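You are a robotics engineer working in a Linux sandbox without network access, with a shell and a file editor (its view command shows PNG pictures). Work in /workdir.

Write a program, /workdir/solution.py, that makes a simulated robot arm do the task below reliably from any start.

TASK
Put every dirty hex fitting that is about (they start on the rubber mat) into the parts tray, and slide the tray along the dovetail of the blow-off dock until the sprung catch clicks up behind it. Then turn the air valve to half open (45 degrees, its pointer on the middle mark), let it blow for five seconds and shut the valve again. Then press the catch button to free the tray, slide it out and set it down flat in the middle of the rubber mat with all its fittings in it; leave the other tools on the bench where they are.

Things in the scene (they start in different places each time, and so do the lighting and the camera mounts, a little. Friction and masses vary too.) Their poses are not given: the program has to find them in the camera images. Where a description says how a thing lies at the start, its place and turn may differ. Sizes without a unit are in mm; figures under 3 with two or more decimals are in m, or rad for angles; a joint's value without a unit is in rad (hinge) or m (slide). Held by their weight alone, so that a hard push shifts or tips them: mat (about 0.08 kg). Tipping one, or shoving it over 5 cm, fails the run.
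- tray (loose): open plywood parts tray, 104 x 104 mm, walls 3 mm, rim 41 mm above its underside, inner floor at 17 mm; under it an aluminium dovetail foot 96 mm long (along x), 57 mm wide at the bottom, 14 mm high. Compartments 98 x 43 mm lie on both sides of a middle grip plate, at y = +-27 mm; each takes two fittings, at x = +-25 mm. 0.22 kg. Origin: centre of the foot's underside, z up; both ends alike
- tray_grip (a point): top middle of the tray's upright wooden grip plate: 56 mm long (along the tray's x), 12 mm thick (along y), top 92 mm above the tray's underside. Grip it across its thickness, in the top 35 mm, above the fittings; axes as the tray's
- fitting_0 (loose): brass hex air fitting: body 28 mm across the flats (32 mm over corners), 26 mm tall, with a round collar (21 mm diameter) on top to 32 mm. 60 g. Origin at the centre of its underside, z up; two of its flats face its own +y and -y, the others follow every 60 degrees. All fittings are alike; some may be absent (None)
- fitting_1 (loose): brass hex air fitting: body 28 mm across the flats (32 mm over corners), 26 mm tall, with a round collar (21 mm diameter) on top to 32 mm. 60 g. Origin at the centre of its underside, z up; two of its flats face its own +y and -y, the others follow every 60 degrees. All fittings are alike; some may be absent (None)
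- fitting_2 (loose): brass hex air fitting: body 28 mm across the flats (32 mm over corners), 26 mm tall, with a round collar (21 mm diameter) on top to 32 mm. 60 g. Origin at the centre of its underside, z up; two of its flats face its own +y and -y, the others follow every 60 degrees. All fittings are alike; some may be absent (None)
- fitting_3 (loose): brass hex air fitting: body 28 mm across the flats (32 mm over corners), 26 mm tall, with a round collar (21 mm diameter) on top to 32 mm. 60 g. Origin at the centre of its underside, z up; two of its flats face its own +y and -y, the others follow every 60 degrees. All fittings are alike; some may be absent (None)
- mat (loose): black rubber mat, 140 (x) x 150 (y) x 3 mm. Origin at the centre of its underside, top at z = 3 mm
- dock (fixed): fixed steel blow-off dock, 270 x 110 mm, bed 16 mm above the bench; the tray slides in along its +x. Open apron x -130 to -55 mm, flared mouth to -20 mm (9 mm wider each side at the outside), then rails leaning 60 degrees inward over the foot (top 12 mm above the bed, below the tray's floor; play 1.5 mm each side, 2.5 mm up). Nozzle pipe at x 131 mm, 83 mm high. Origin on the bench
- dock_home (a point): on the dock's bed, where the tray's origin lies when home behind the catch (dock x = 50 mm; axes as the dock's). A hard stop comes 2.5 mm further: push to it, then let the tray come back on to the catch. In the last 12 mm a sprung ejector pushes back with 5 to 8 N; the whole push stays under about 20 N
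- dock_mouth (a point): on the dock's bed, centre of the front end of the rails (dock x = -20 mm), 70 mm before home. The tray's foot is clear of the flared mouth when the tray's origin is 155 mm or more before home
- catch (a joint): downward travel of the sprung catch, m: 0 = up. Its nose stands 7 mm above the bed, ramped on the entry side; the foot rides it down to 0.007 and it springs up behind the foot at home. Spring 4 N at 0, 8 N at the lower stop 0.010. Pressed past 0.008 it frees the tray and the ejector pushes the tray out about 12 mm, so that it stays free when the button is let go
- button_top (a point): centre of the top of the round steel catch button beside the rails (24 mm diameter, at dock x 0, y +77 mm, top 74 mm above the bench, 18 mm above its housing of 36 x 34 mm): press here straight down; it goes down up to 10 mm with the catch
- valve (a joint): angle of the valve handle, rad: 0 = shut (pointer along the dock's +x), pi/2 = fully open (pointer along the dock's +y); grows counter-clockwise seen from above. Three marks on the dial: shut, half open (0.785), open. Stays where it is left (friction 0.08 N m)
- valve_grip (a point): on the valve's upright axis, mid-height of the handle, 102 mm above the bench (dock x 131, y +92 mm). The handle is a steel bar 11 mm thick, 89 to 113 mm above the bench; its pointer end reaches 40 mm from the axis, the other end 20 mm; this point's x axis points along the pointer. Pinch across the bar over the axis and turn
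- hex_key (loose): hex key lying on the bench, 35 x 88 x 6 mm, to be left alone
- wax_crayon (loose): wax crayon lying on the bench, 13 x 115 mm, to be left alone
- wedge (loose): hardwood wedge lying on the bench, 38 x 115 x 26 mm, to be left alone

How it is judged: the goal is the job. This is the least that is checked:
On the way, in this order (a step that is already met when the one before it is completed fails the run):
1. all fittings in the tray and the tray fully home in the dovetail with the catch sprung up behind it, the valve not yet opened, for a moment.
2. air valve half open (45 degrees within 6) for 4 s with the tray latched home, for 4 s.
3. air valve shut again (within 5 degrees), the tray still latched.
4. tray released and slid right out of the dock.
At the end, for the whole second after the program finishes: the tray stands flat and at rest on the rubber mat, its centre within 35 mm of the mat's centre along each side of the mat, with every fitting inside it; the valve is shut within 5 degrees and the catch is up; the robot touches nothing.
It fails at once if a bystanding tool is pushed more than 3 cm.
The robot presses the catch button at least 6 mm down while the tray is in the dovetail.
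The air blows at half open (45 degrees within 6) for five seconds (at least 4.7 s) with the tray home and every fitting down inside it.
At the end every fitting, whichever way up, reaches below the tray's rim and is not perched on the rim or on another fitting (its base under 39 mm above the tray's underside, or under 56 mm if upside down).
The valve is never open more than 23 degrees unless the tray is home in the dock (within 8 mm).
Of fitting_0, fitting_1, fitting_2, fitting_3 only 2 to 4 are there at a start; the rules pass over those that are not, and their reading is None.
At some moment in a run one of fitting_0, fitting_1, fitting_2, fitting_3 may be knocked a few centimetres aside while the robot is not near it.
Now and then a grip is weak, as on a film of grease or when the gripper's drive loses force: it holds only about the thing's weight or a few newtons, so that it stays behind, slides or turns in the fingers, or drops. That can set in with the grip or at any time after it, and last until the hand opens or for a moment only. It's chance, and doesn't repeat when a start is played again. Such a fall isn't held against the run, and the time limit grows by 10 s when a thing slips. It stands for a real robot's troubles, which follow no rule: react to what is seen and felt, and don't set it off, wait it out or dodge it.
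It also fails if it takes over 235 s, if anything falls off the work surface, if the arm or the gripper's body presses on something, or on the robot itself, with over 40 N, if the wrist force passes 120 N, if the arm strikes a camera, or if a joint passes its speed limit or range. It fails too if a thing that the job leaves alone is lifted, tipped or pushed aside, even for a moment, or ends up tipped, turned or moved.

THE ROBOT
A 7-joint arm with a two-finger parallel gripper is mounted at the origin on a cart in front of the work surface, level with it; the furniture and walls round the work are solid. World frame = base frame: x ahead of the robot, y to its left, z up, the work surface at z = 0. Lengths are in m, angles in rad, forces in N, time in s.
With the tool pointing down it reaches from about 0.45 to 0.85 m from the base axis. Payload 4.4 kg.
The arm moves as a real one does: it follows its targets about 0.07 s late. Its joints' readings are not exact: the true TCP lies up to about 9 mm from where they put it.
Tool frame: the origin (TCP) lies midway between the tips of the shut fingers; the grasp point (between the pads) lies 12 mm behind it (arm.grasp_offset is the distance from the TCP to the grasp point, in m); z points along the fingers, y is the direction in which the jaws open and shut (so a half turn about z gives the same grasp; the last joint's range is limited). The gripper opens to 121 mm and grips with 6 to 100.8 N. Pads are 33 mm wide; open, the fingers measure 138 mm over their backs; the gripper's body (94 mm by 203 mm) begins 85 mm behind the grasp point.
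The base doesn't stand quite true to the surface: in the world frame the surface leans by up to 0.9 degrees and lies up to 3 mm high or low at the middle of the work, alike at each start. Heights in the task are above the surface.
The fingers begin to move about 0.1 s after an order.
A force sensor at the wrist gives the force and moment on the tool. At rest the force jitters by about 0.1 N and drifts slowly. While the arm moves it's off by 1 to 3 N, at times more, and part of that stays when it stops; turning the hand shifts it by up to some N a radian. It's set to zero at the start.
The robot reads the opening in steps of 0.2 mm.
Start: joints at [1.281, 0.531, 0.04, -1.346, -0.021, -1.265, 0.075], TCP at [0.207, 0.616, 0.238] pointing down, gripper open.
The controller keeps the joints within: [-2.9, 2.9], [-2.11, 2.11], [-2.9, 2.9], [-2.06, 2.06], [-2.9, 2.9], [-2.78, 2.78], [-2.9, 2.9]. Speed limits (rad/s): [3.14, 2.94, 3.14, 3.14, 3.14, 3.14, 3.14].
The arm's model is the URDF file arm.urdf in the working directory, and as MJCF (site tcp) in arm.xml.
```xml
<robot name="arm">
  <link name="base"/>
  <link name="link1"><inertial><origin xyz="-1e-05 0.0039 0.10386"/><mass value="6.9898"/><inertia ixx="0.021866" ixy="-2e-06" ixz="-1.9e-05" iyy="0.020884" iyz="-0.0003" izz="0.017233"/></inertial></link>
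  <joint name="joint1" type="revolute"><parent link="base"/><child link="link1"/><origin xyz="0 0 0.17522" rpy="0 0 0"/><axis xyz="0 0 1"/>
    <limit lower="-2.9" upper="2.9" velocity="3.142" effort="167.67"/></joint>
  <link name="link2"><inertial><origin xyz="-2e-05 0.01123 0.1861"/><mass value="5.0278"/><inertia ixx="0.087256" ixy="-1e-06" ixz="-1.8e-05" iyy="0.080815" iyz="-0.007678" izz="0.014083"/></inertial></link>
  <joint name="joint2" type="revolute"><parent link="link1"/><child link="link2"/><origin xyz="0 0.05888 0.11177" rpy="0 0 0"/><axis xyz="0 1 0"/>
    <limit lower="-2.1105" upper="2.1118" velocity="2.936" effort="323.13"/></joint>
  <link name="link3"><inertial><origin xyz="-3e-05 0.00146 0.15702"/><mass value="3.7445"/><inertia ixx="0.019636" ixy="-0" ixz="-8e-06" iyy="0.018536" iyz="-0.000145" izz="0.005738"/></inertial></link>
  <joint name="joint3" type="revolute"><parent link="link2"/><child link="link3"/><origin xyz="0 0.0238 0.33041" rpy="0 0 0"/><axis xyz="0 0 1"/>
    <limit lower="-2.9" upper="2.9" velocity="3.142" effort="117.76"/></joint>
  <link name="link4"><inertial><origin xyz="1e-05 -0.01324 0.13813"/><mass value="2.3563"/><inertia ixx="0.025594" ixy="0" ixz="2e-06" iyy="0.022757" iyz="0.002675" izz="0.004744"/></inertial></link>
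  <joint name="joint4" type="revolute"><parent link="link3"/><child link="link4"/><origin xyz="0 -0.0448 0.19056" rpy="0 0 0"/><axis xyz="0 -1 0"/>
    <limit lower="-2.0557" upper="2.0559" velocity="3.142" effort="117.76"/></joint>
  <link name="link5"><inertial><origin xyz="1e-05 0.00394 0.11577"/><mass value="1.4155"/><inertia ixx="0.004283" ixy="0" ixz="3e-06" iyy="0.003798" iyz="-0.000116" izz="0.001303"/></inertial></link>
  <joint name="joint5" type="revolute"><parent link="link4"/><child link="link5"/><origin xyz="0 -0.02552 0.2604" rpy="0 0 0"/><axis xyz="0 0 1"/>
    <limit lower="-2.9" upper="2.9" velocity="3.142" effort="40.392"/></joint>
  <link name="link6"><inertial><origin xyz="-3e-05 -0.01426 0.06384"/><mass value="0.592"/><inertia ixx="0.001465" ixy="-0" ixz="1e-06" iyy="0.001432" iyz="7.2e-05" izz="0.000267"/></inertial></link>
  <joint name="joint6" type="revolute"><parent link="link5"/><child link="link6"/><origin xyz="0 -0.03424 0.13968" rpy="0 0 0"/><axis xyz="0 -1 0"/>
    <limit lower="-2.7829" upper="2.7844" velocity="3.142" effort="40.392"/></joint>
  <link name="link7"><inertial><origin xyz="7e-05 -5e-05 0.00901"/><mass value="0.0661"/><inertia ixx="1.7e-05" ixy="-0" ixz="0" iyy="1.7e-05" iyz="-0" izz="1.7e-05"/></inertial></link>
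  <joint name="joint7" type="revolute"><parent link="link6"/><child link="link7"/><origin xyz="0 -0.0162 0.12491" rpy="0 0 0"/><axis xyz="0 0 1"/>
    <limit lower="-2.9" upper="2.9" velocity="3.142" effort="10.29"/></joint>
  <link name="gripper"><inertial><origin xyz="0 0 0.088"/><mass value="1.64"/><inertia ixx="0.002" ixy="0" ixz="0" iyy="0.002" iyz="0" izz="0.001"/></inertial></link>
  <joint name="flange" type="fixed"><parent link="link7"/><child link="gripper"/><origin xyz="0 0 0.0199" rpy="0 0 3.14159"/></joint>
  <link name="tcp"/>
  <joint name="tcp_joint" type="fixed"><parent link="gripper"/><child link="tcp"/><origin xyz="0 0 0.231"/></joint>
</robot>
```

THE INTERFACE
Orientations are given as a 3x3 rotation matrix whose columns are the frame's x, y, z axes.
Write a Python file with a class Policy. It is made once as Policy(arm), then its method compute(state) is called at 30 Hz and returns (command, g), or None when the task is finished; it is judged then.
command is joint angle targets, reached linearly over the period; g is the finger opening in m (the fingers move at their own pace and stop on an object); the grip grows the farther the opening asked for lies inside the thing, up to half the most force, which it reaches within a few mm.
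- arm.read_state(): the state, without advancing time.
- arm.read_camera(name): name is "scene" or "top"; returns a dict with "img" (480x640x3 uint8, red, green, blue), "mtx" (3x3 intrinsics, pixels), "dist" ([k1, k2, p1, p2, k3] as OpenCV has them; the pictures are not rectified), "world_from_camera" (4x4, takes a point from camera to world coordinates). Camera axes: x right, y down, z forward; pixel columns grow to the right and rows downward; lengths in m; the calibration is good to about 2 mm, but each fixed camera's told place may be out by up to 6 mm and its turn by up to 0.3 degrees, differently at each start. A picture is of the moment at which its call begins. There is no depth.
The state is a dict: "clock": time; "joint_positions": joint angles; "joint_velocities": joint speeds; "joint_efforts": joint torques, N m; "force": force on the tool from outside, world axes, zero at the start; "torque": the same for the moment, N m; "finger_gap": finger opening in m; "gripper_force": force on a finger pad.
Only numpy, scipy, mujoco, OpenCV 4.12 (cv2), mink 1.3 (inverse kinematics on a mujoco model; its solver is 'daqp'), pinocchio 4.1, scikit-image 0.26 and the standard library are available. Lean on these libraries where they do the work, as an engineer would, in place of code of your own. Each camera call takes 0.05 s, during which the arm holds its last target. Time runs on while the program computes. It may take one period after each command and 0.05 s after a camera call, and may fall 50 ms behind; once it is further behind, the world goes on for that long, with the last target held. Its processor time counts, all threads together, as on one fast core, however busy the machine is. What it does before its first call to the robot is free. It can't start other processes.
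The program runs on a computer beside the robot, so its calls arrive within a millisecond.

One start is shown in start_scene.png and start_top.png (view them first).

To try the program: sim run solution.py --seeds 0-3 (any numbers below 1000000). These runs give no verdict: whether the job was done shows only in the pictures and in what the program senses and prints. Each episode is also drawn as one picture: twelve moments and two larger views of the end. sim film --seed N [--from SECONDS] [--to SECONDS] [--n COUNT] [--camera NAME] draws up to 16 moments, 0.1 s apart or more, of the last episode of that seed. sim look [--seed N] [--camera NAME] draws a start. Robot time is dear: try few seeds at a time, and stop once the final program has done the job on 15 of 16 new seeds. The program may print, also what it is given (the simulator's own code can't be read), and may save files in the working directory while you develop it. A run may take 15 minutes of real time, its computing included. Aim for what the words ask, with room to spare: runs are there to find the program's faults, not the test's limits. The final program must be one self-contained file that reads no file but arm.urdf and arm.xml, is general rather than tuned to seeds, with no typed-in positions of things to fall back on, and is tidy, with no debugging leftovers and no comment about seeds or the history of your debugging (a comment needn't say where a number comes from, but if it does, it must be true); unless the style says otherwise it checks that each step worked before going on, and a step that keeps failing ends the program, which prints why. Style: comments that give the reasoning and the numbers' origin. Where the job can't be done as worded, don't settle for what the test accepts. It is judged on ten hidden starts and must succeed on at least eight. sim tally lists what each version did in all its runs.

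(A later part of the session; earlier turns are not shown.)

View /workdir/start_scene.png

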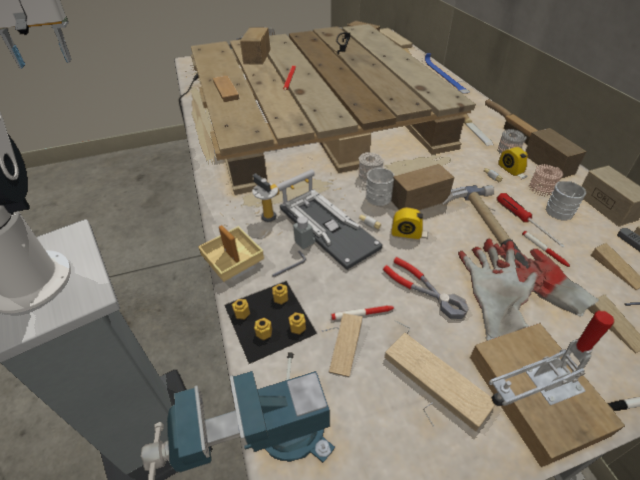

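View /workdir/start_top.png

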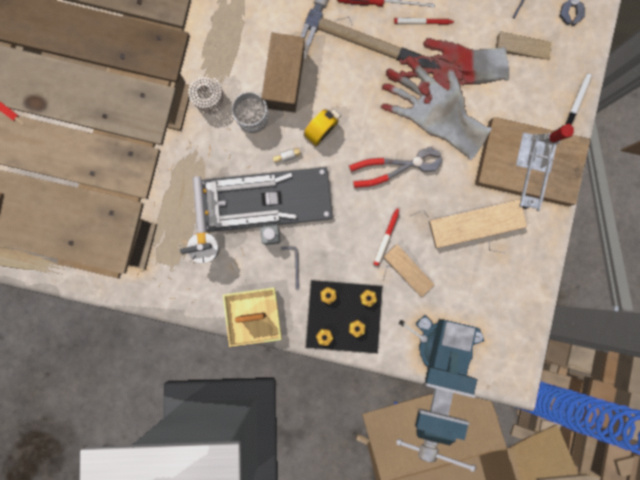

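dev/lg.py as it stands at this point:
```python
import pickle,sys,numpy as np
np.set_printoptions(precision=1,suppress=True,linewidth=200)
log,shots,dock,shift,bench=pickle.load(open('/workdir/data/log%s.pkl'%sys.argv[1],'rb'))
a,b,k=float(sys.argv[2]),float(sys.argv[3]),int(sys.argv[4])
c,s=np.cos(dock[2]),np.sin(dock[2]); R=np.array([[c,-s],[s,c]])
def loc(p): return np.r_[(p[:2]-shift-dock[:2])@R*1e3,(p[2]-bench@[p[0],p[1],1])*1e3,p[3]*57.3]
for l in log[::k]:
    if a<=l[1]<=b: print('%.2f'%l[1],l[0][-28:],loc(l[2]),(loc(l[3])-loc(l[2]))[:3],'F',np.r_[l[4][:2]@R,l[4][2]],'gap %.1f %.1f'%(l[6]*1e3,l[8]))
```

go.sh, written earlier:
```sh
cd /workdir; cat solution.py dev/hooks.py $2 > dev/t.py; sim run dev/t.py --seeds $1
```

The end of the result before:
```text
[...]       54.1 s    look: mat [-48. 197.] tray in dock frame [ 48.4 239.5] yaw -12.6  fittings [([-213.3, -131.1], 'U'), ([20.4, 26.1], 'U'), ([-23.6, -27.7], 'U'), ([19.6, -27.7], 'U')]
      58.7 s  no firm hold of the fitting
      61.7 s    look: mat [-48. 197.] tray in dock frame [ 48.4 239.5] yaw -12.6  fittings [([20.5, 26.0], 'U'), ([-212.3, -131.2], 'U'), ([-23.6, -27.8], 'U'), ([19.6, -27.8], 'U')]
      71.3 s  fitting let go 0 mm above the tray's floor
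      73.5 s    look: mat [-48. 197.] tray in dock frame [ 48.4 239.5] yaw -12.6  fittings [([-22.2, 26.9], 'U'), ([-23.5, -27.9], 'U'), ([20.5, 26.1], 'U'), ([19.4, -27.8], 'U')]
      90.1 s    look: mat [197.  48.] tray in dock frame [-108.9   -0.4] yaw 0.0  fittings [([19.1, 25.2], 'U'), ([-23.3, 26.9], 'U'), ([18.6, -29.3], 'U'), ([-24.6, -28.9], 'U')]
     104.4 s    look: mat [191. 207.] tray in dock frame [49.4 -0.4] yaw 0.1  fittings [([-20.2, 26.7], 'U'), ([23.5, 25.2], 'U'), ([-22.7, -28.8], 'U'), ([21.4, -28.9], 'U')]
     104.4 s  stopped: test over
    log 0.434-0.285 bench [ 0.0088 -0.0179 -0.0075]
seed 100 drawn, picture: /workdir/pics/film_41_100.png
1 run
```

```bash
cd /workdir; python3 - <<'E'
import cv2,numpy as np
r=[]
for n in (40,41):
    a=cv2.imread('pics/film_%d_100.png'%n)
    r.append(np.hstack([cv2.resize(a[815:915,145:305],None,fx=6,fy=6,interpolation=cv2.INTER_CUBIC),cv2.resize(a[808:908,835:965],None,fx=6,fy=6,interpolation=cv2.INTER_CUBIC)]))
cv2.imwrite('pics/o.png',np.vstack(r))
E
python3 dev/lg.py 0.434-0.285 94 102.6 5
```

View /workdir/pics/o.png

```text
94.09 _tray/grip_tray/close/comply [-108.9   -0.4   77.   -87.8] [ 0.   0.2 -0.5] F [ 0.  -0.1  0.3] gap 27.1 0.0
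94.26 _tray/grip_tray/close/comply [-108.9   -0.4   77.   -87.8] [ 0.   0.2 -0.5] F [ 0.1 -0.1  0.1] gap 20.6 0.0
94.42 _tray/grip_tray/close/comply [-108.9   -0.4   77.   -87.8] [ 0.   0.1 -0.3] F [0.4 0.2 0.2] gap 13.8 0.0
94.59 _tray/grip_tray/close/comply [-108.9   -0.4   77.   -87.8] [-0.  -0.2 -0. ] F [ 0.  -0.2 -1.8] gap 11.9 50.3
94.76 _tray/grip_tray/close/comply [-108.9   -0.4   77.   -87.8] [-0.  -0.2 -0. ] F [ 0.  -0.1 -1.9] gap 11.9 50.3
94.92 dock_tray/slide_tray/move [-108.9   -0.4   77.   -87.8] [-0.  -0.2 -0. ] F [-0.1 -0.1 -1.9] gap 11.9 50.3
95.09 dock_tray/slide_tray/move [-108.9   -0.    77.   -87.8] [-0.  -0.6 -0. ] F [-0.  -0.3 -1.9] gap 11.9 50.3
95.26 ck_tray/slide_tray/tare/wait [-108.9   -0.    77.   -87.8] [-0.1 -0.2 -0. ] F [ 0.2 -0.3 -2.4] gap 11.9 50.3
95.42 dock_tray/slide_tray/tare [-108.9   -0.    77.   -87.8] [-0.1 -0.  -0. ] F [ 0.3 -0.5 -2.7] gap 11.9 50.3
95.59 dock_tray/slide_tray [-107.2    0.    77.   -87.8] [-1.6  0.2 -0. ] F [-0.8 -0.   0.6] gap 11.9 50.3
95.76 dock_tray/slide_tray [-101.6    0.    77.   -87.8] [-4.1  0.4  0. ] F [-0.9  0.4  1. ] gap 11.9 50.3
95.92 dock_tray/slide_tray [-94.9   0.   77.  -87.8] [-3.5  0.1  0. ] F [-0.3  0.4 -0.3] gap 11.9 50.3
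96.09 dock_tray/slide_tray [-88.2   0.   77.  -87.8] [-3.2 -0.1 -0. ] F [-0.6  0.3 -0.7] gap 11.9 50.3
96.26 dock_tray/slide_tray [-81.6   0.   77.  -87.8] [-3.3 -0.  -0. ] F [-0.2  0.6 -1. ] gap 11.9 50.3
96.42 dock_tray/slide_tray [-74.9   0.   77.  -87.8] [-3.5  0.  -0. ] F [-0.7  0.3 -1.3] gap 11.9 50.3
96.59 dock_tray/slide_tray [-68.2   0.   77.  -87.8] [-3.5  0.  -0. ] F [-0.5  0.5 -1.5] gap 11.9 50.3
96.76 dock_tray/slide_tray [-61.6   0.   77.  -87.8] [-4.3 -0.1  0.2] F [-3.3  0.1  1.9] gap 11.9 50.3
96.92 dock_tray/slide_tray [-54.9   0.   77.  -87.8] [-4.5 -0.1  0.5] F [-3.9  0.1  3. ] gap 11.9 50.3
97.09 dock_tray/slide_tray [-48.2   0.   77.  -87.8] [-4.3 -0.1  0.4] F [-4.  -0.1  4.6] gap 11.9 50.3
97.26 dock_tray/slide_tray [-41.6   0.   77.  -87.8] [-3.   0.2  0.2] F [-1.1  0.6  5.1] gap 11.9 50.3
97.42 dock_tray/slide_tray [-34.9   0.   77.  -87.8] [-3.1  0.   0.1] F [-1.1  0.7  4.6] gap 11.9 50.3
97.59 dock_tray/slide_tray [-28.2   0.   77.  -87.8] [-3.3 -0.1  0.1] F [-1.1  0.5  4.8] gap 11.9 50.3
97.76 dock_tray/slide_tray [-21.6   0.   77.  -87.8] [-3.5 -0.1  0.1] F [-1.3  0.8  4.8] gap 11.9 50.3
97.92 dock_tray/slide_tray [-14.9   0.   77.  -87.8] [-3.6 -0.   0.1] F [-1.4  0.7  4.8] gap 11.9 50.3
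98.09 dock_tray/slide_tray [ -8.2   0.   77.  -87.8] [-3.6  0.   0.1] F [-1.3  0.7  4.7] gap 11.9 50.3
98.26 dock_tray/slide_tray [ -1.6   0.   77.  -87.8] [-3.6  0.   0.1] F [-1.1  0.3  4.4] gap 11.9 50.3
98.42 dock_tray/slide_tray [  5.1   0.   77.  -87.8] [-3.6  0.   0.1] F [-1.2  0.6  4.3] gap 11.9 50.3
98.59 dock_tray/slide_tray [ 11.8   0.   77.  -87.8] [-3.6  0.   0.1] F [-1.2  0.7  4.8] gap 11.9 50.3
98.76 dock_tray/slide_tray [ 18.4   0.   77.  -87.8] [-3.7 -0.   0.1] F [-1.7  0.6  4.8] gap 11.9 50.3
98.92 dock_tray/slide_tray [ 25.1   0.   77.  -87.8] [-3.7 -0.   0.1] F [-1.2  0.3  5.3] gap 11.9 50.3
99.09 dock_tray/slide_tray [ 31.8   0.   77.  -87.8] [-3.7 -0.   0.1] F [-1.3  0.5  5.3] gap 11.9 50.3
99.26 dock_tray/slide_tray [ 38.4   0.   77.  -87.8] [-3.7 -0.   0.1] F [-1.4  0.3  5.4] gap 11.9 50.3
99.42 dock_tray/slide_tray [ 44.6   0.   77.  -87.8] [-4.  -0.   0.3] F [-5.9  0.5  7.7] gap 11.9 50.3
99.59 dock_tray/slide_tray [ 47.4   0.   77.  -87.8] [-3.4  0.   0.4] F [-7.1  0.4  7.4] gap 11.9 50.3
99.76 dock_tray/slide_tray [ 49.4   0.   77.  -87.8] [-3.9  0.1  0.4] F [-7.7  0.3  7.1] gap 11.9 50.3
99.92 dock_tray/slide_tray [ 51.4   0.   77.  -87.8] [-4.3  0.1  0.4] F [-8.   0.1  7.2] gap 11.9 50.3
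100.09 dock_tray/slide_tray [ 53.4   0.   77.  -87.8] [-4.5  0.1  0.4] F [-8.4  0.   7.1] gap 11.9 50.3
100.26 dock_tray/slide_tray [ 55.4   0.   77.  -87.8] [-4.8  0.2  0.5] F [-8.8  0.   7.1] gap 11.9 50.3
100.42 dock_tray/slide_tray [ 57.4   0.   77.  -87.8] [-5.   0.2  0.5] F [-9.5 -0.   6.8] gap 11.9 50.3
100.59 dock_tray/slide_tray [ 59.4   0.   77.  -87.8] [-5.2  0.3  0.4] F [-10.1  -0.7   4.9] gap 11.9 50.3
100.76 dock_tray/slide_tray [ 61.4   0.   77.  -87.8] [-6.2  0.3  0.5] F [-13.   -0.2   5.1] gap 11.9 50.3
100.92 dock_tray/slide_tray [ 63.4   0.   77.  -87.8] [-7.9  0.3  0.6] F [-16.   -0.7   4.2] gap 11.9 50.3
101.09 dock_tray/slide_tray [ 65.4   0.   77.  -87.8] [-9.6  0.3  0.8] F [-19.4  -1.1   2.9] gap 11.9 50.3
101.26 dock_tray/slide_tray [ 67.4  -0.   77.  -87.8] [-11.1   0.2   1.1] F [-21.7  -1.4   2. ] gap 11.9 50.4
101.42 dock_tray/slide_tray/comply [ 67.4  -0.1  77.  -87.8] [-10.7   0.2   1.3] F [-23.7  -1.6   1.2] gap 11.9 50.4
101.59 dock_tray/slide_tray/comply [ 66.1  -0.2  77.  -87.8] [-9.4  0.3  1.3] F [-19.9  -2.3   1.4] gap 11.9 50.4
101.76 dock_tray/slide_tray/comply [ 64.7  -0.3  77.  -87.8] [-8.1  0.4  1.3] F [-17.8  -1.8  -1.6] gap 11.9 50.4
101.92 dock_tray/slide_tray/comply [ 63.4  -0.4  76.9 -87.8] [-6.8  0.4  1.3] F [-15.5  -1.8  -1.6] gap 11.9 50.4
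102.09 dock_tray/let_go/open [ 63.4  -0.4  76.9 -87.8] [-4.9  0.7  1. ] F [-2.   0.5  4.3] gap 13.8 0.0
102.26 dock_tray/let_go/wait [ 63.4  -0.4  76.9 -87.8] [ 0.8  0.4 -0.3] F [-0.2  0.5  2.7] gap 27.3 0.0
102.42 dock_tray/let_go/move [ 63.4  -0.4  77.9 -87.8] [ 1.  -0.  -1.1] F [-0.2  0.5  2.8] gap 28.1 0.0
102.59 dock_tray/let_go/move [ 63.4  -0.4  96.6 -87.8] [  1.3   0.5 -15. ] F [-0.5  0.5  0.8] gap 28.1 0.0
```

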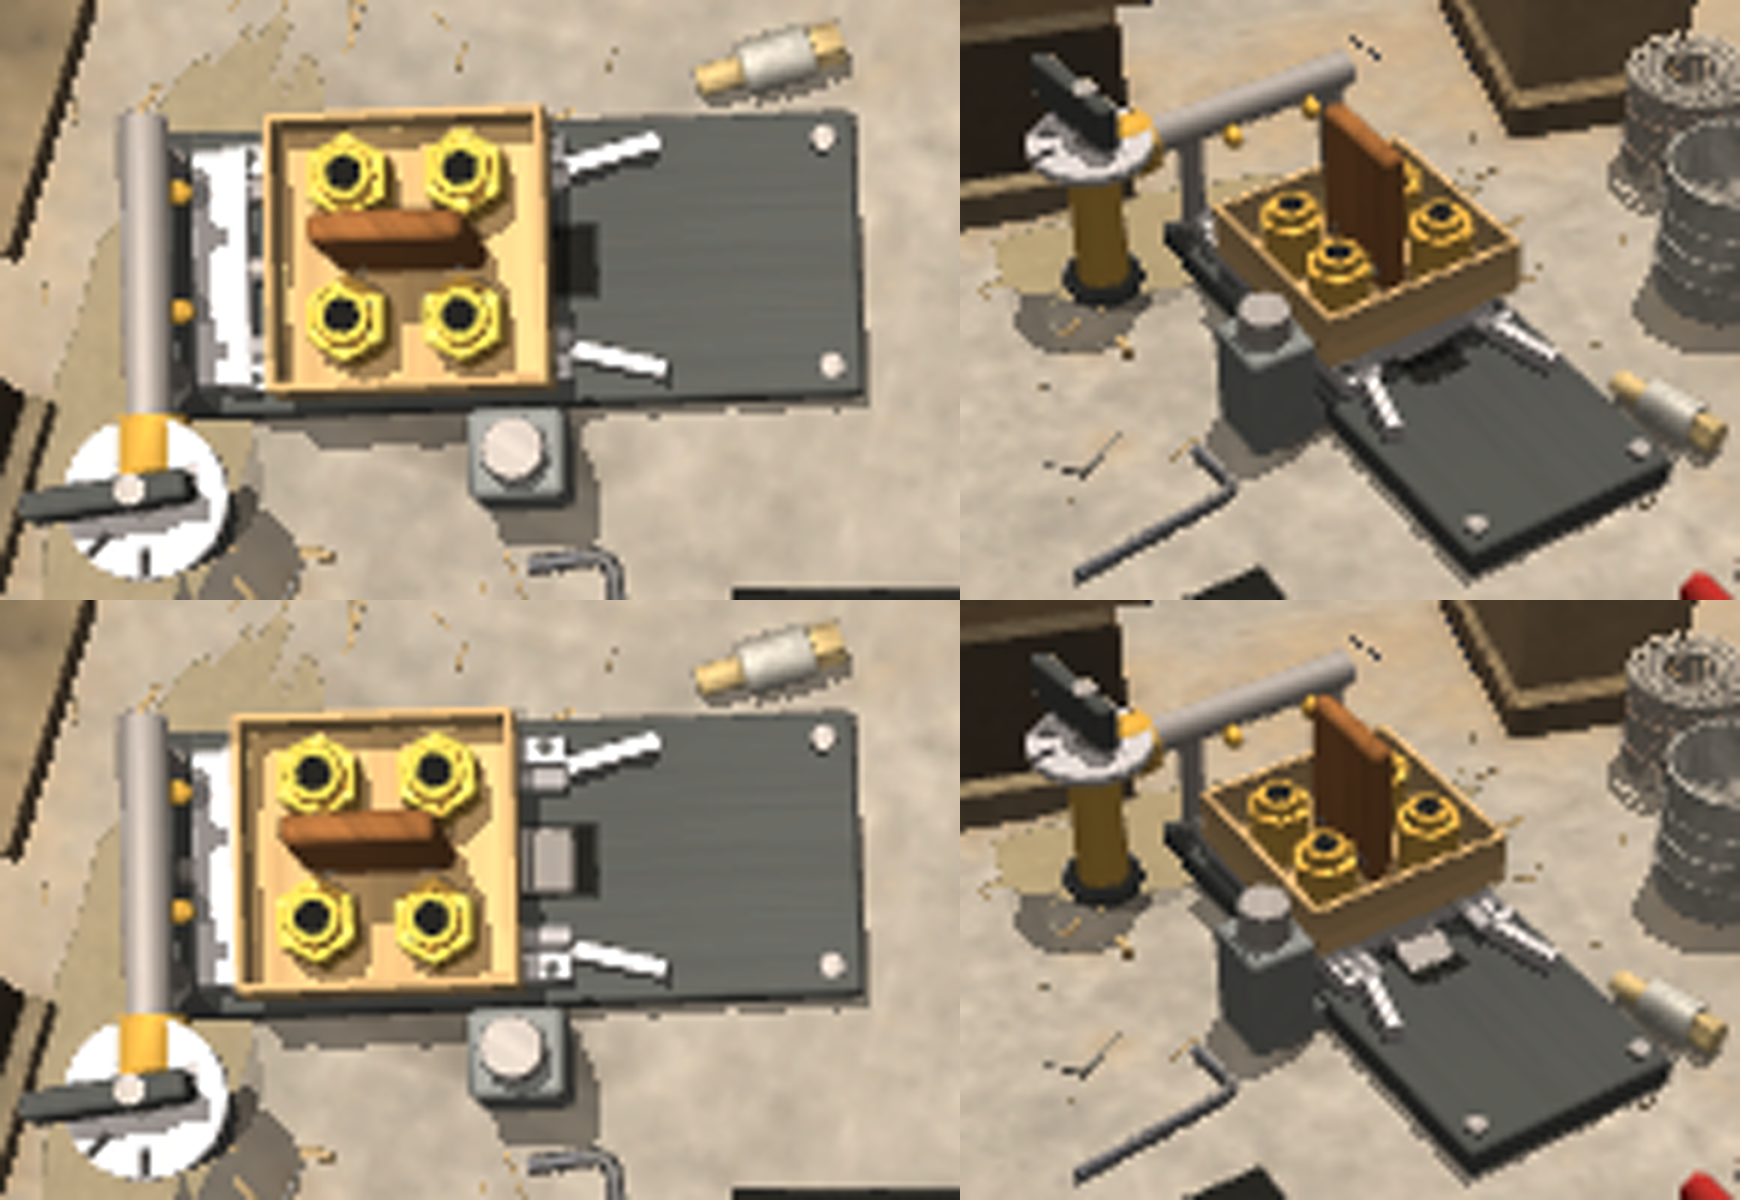

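```bash
cd /workdir; cat > dev/short.py <<'E'

_H=Policy
class Policy(_H):
    n=0
    def slide_tray(s, goal, limit):
        s.n+=1
        yield from super().slide_tray(0.046 if s.n==1 else goal, limit)
    def look(s):
        yield from super().look()
        if s.n>=2: raise Failure('test over')
E
bash dev/go.sh 100 dev/short.py | cut -c1-110 | tail -9; python3 - <<'E'
import pickle,subprocess
log=pickle.load(open('/workdir/data/log0.434-0.285.pkl','rb'))[0]; T=log[-1][1]
subprocess.run(['python3','dev/lg.py','0.434-0.285',str(T-6),str(T-2),'3'])
E
```

```text
      63.9 s  fitting let go 0 mm above the tray's floor
      66.1 s    look: mat [-48. 197.] tray in dock frame [ 48.4 239.6] yaw -12.6  fittings [([-22.4, 26.8], 'U
      82.6 s    look: mat [197.  48.] tray in dock frame [-108.9   -0.4] yaw 0.0  fittings [([-23.1, 26.4], 'U
      95.1 s    look: mat [192. 195.] tray in dock frame [38.1 -0.6] yaw 0.2  fittings [([-23.8, -32.2], 'U'),
     103.8 s    look: mat [192. 196.] tray in dock frame [38.4 -0.8] yaw -0.1  fittings [([-23.0, -32.1], 'U')
     103.8 s  stopped: test over
    log 0.434-0.285 bench [ 0.0088 -0.0179 -0.0075]
seed 100 drawn, picture: /workdir/pics/film_42_100.png
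1 run
97.85 ray/grip_tray/lower_to/lower [ 38.1  -0.6  95.5 -87.6] [-0.4  0.1  2.6] F [ 0.   0.6 -0.2] gap 33.9 0.0
97.95 ray/grip_tray/lower_to/lower [ 38.1  -0.6  92.5 -87.6] [-0.6  0.1  2.6] F [-0.1  0.3 -0.1] gap 33.9 0.0
98.05 ray/grip_tray/lower_to/lower [ 38.1  -0.6  89.5 -87.6] [-0.7  0.2  2.6] F [ 0.2  0.5 -0.1] gap 33.9 0.0
98.15 ray/grip_tray/lower_to/lower [ 38.1  -0.6  86.5 -87.6] [-0.5  0.1  2.6] F [ 0.   0.3 -0.2] gap 33.9 0.0
98.25 ray/grip_tray/lower_to/lower [ 38.1  -0.6  83.5 -87.6] [-0.3  0.1  2.6] F [ 0.   0.1 -0.2] gap 33.9 0.0
98.35 ray/grip_tray/lower_to/lower [ 38.1  -0.6  80.5 -87.6] [-0.1  0.   2.6] F [-0.2  0.4 -0.1] gap 33.9 0.0
98.45 ray/grip_tray/lower_to/lower [ 38.1  -0.6  77.5 -87.6] [-0.   0.   2.6] F [ 0.4  0.2 -0.2] gap 33.9 0.0
98.55 _tray/grip_tray/close/comply [ 38.1  -0.6  77.  -87.6] [0.  0.1 0.3] F [ 0.2  0.2 -0.6] gap 33.9 0.0
98.65 _tray/grip_tray/close/comply [ 38.1  -0.6  77.  -87.6] [-0.   0.2 -0.5] F [-0.3  0.2  0.2] gap 32.2 0.0
98.75 _tray/grip_tray/close/comply [ 38.1  -0.6  77.  -87.6] [-0.   0.2 -0.5] F [-0.1  0.5  0.1] gap 28.6 0.0
98.85 _tray/grip_tray/close/comply [ 38.1  -0.6  77.  -87.6] [-0.   0.2 -0.5] F [ 0.1  0.2 -0.1] gap 24.4 0.0
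98.95 _tray/grip_tray/close/comply [ 38.1  -0.6  77.  -87.6] [-0.   0.2 -0.5] F [ 0.1  0.2 -0.2] gap 20.6 0.0
99.05 _tray/grip_tray/close/comply [ 38.1  -0.6  77.  -87.6] [ 0.   0.2 -0.3] F [0.1 0.2 0. ] gap 16.5 0.0
99.15 _tray/grip_tray/close/comply [ 38.1  -0.6  77.  -87.6] [ 0.   0.1 -0.1] F [0.1 2.1 1.1] gap 12.6 0.8
99.25 _tray/grip_tray/close/comply [ 38.1  -0.6  77.  -87.6] [-0.  -0.1 -0.1] F [ 0.1  0.1 -1.1] gap 11.9 50.3
99.35 _tray/grip_tray/close/comply [ 38.1  -0.6  77.  -87.6] [-0.  -0.1 -0.1] F [ 0.1  0.1 -1.1] gap 11.9 50.3
99.45 _tray/grip_tray/close/comply [ 38.1  -0.6  77.  -87.6] [-0.  -0.1 -0.1] F [ 0.1  0.1 -1.1] gap 11.9 50.3
99.55 _tray/grip_tray/close/comply [ 38.1  -0.6  77.  -87.6] [-0.  -0.1 -0.1] F [ 0.   0.3 -1. ] gap 11.9 50.3
99.65 de_tray/slide_tray/tare/wait [ 38.1  -0.6  77.  -87.6] [-0.  -0.1 -0.1] F [-0.1  0.1 -1.2] gap 11.9 50.3
99.75 de_tray/slide_tray/tare/wait [ 38.1  -0.6  77.  -87.6] [-0.  -0.1 -0.1] F [-0.1  0.3 -1. ] gap 11.9 50.3
99.85 y/slide_tray/slide_tray/tare [ 38.1  -0.6  77.  -87.6] [-0.  -0.1 -0.1] F [-0.   0.4 -1. ] gap 11.9 50.4
99.95 k_tray/slide_tray/slide_tray [ 39.1  -0.6  77.  -87.6] [-1.  -0.1 -0. ] F [-0.3  0.1 -0.6] gap 11.9 50.3
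100.05 k_tray/slide_tray/slide_tray [ 41.6  -0.6  77.  -87.6] [-3.3 -0.1  0. ] F [-3.4  0.3 -1.5] gap 11.9 50.4
100.15 k_tray/slide_tray/slide_tray [ 44.6  -0.6  77.  -87.6] [-5.1 -0.   0.1] F [-6.  -0.4 -3.9] gap 11.9 50.4
100.25 k_tray/slide_tray/slide_tray [ 46.2  -0.6  77.  -87.6] [-6.1  0.1  0.2] F [-13.6  -0.6  -7.2] gap 11.9 50.4
100.35 k_tray/slide_tray/slide_tray [ 47.4  -0.6  77.  -87.6] [-7.1  0.2  0.2] F [-15.9  -1.2  -7.9] gap 11.9 50.4
100.45 k_tray/slide_tray/slide_tray [ 48.6  -0.6  77.  -87.6] [-8.1  0.2  0.3] F [-17.5  -1.4  -8.7] gap 11.9 50.4
100.55 k_tray/slide_tray/slide_tray [ 49.8  -0.6  76.9 -87.6] [-9.2  0.3  0.3] F [-19.4  -1.7  -9.4] gap 11.9 50.4
100.65 k_tray/slide_tray/slide_tray [ 51.   -0.6  76.9 -87.6] [-10.2   0.3   0.4] F [-21.7  -2.  -10.4] gap 11.9 50.4
100.75 k_tray/slide_tray/slide_tray [ 52.2  -0.7  76.8 -87.6] [-11.2   0.4   0.5] F [-24.   -2.3 -10.8] gap 11.9 50.4
100.85 slide_tray/slide_tray/comply [ 51.4  -0.8  76.6 -87.6] [-10.3   0.5   0.7] F [-24.8  -2.1 -11.6] gap 11.9 50.4
100.95 slide_tray/slide_tray/comply [ 50.6  -0.9  76.4 -87.6] [-9.5  0.7  0.9] F [-23.1  -2.4 -11.1] gap 11.9 50.4
101.05 slide_tray/slide_tray/comply [ 49.8  -1.   76.2 -87.6] [-8.7  0.7  1.1] F [-20.4  -1.8  -9.2] gap 11.9 50.4
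101.15 slide_tray/slide_tray/comply [ 49.   -1.   76.  -87.6] [-8.   0.7  1.3] F [-18.6  -1.3  -9.8] gap 11.9 50.4
101.25 slide_tray/slide_tray/comply [ 48.2  -1.   75.8 -87.6] [-7.2  0.7  1.4] F [-16.5  -0.7  -8. ] gap 11.9 50.4
101.35 slide_tray/slide_tray/comply [ 47.4  -0.9  75.7 -87.6] [-6.4  0.6  1.5] F [-14.6  -0.4  -6.4] gap 11.9 50.4
101.45 dock_tray/let_go/open [ 47.4  -0.9  75.7 -87.6] [-6.4  0.6  1.5] F [-13.3  -0.2  -5.9] gap 11.9 50.4
101.55 dock_tray/let_go/open [ 47.4  -0.9  75.7 -87.6] [-2.9  0.8  1.3] F [0.6 0.3 0.5] gap 17.4 0.0
101.65 dock_tray/let_go/open [ 47.4  -0.9  75.7 -87.6] [-0.8  0.1  1. ] F [ 0.1 -0.   0.8] gap 26.6 0.0
101.75 dock_tray/let_go/wait [ 47.4  -0.9  75.7 -87.6] [-0.3 -0.1  0.8] F [0.  0.1 0.9] gap 27.8 0.0
```

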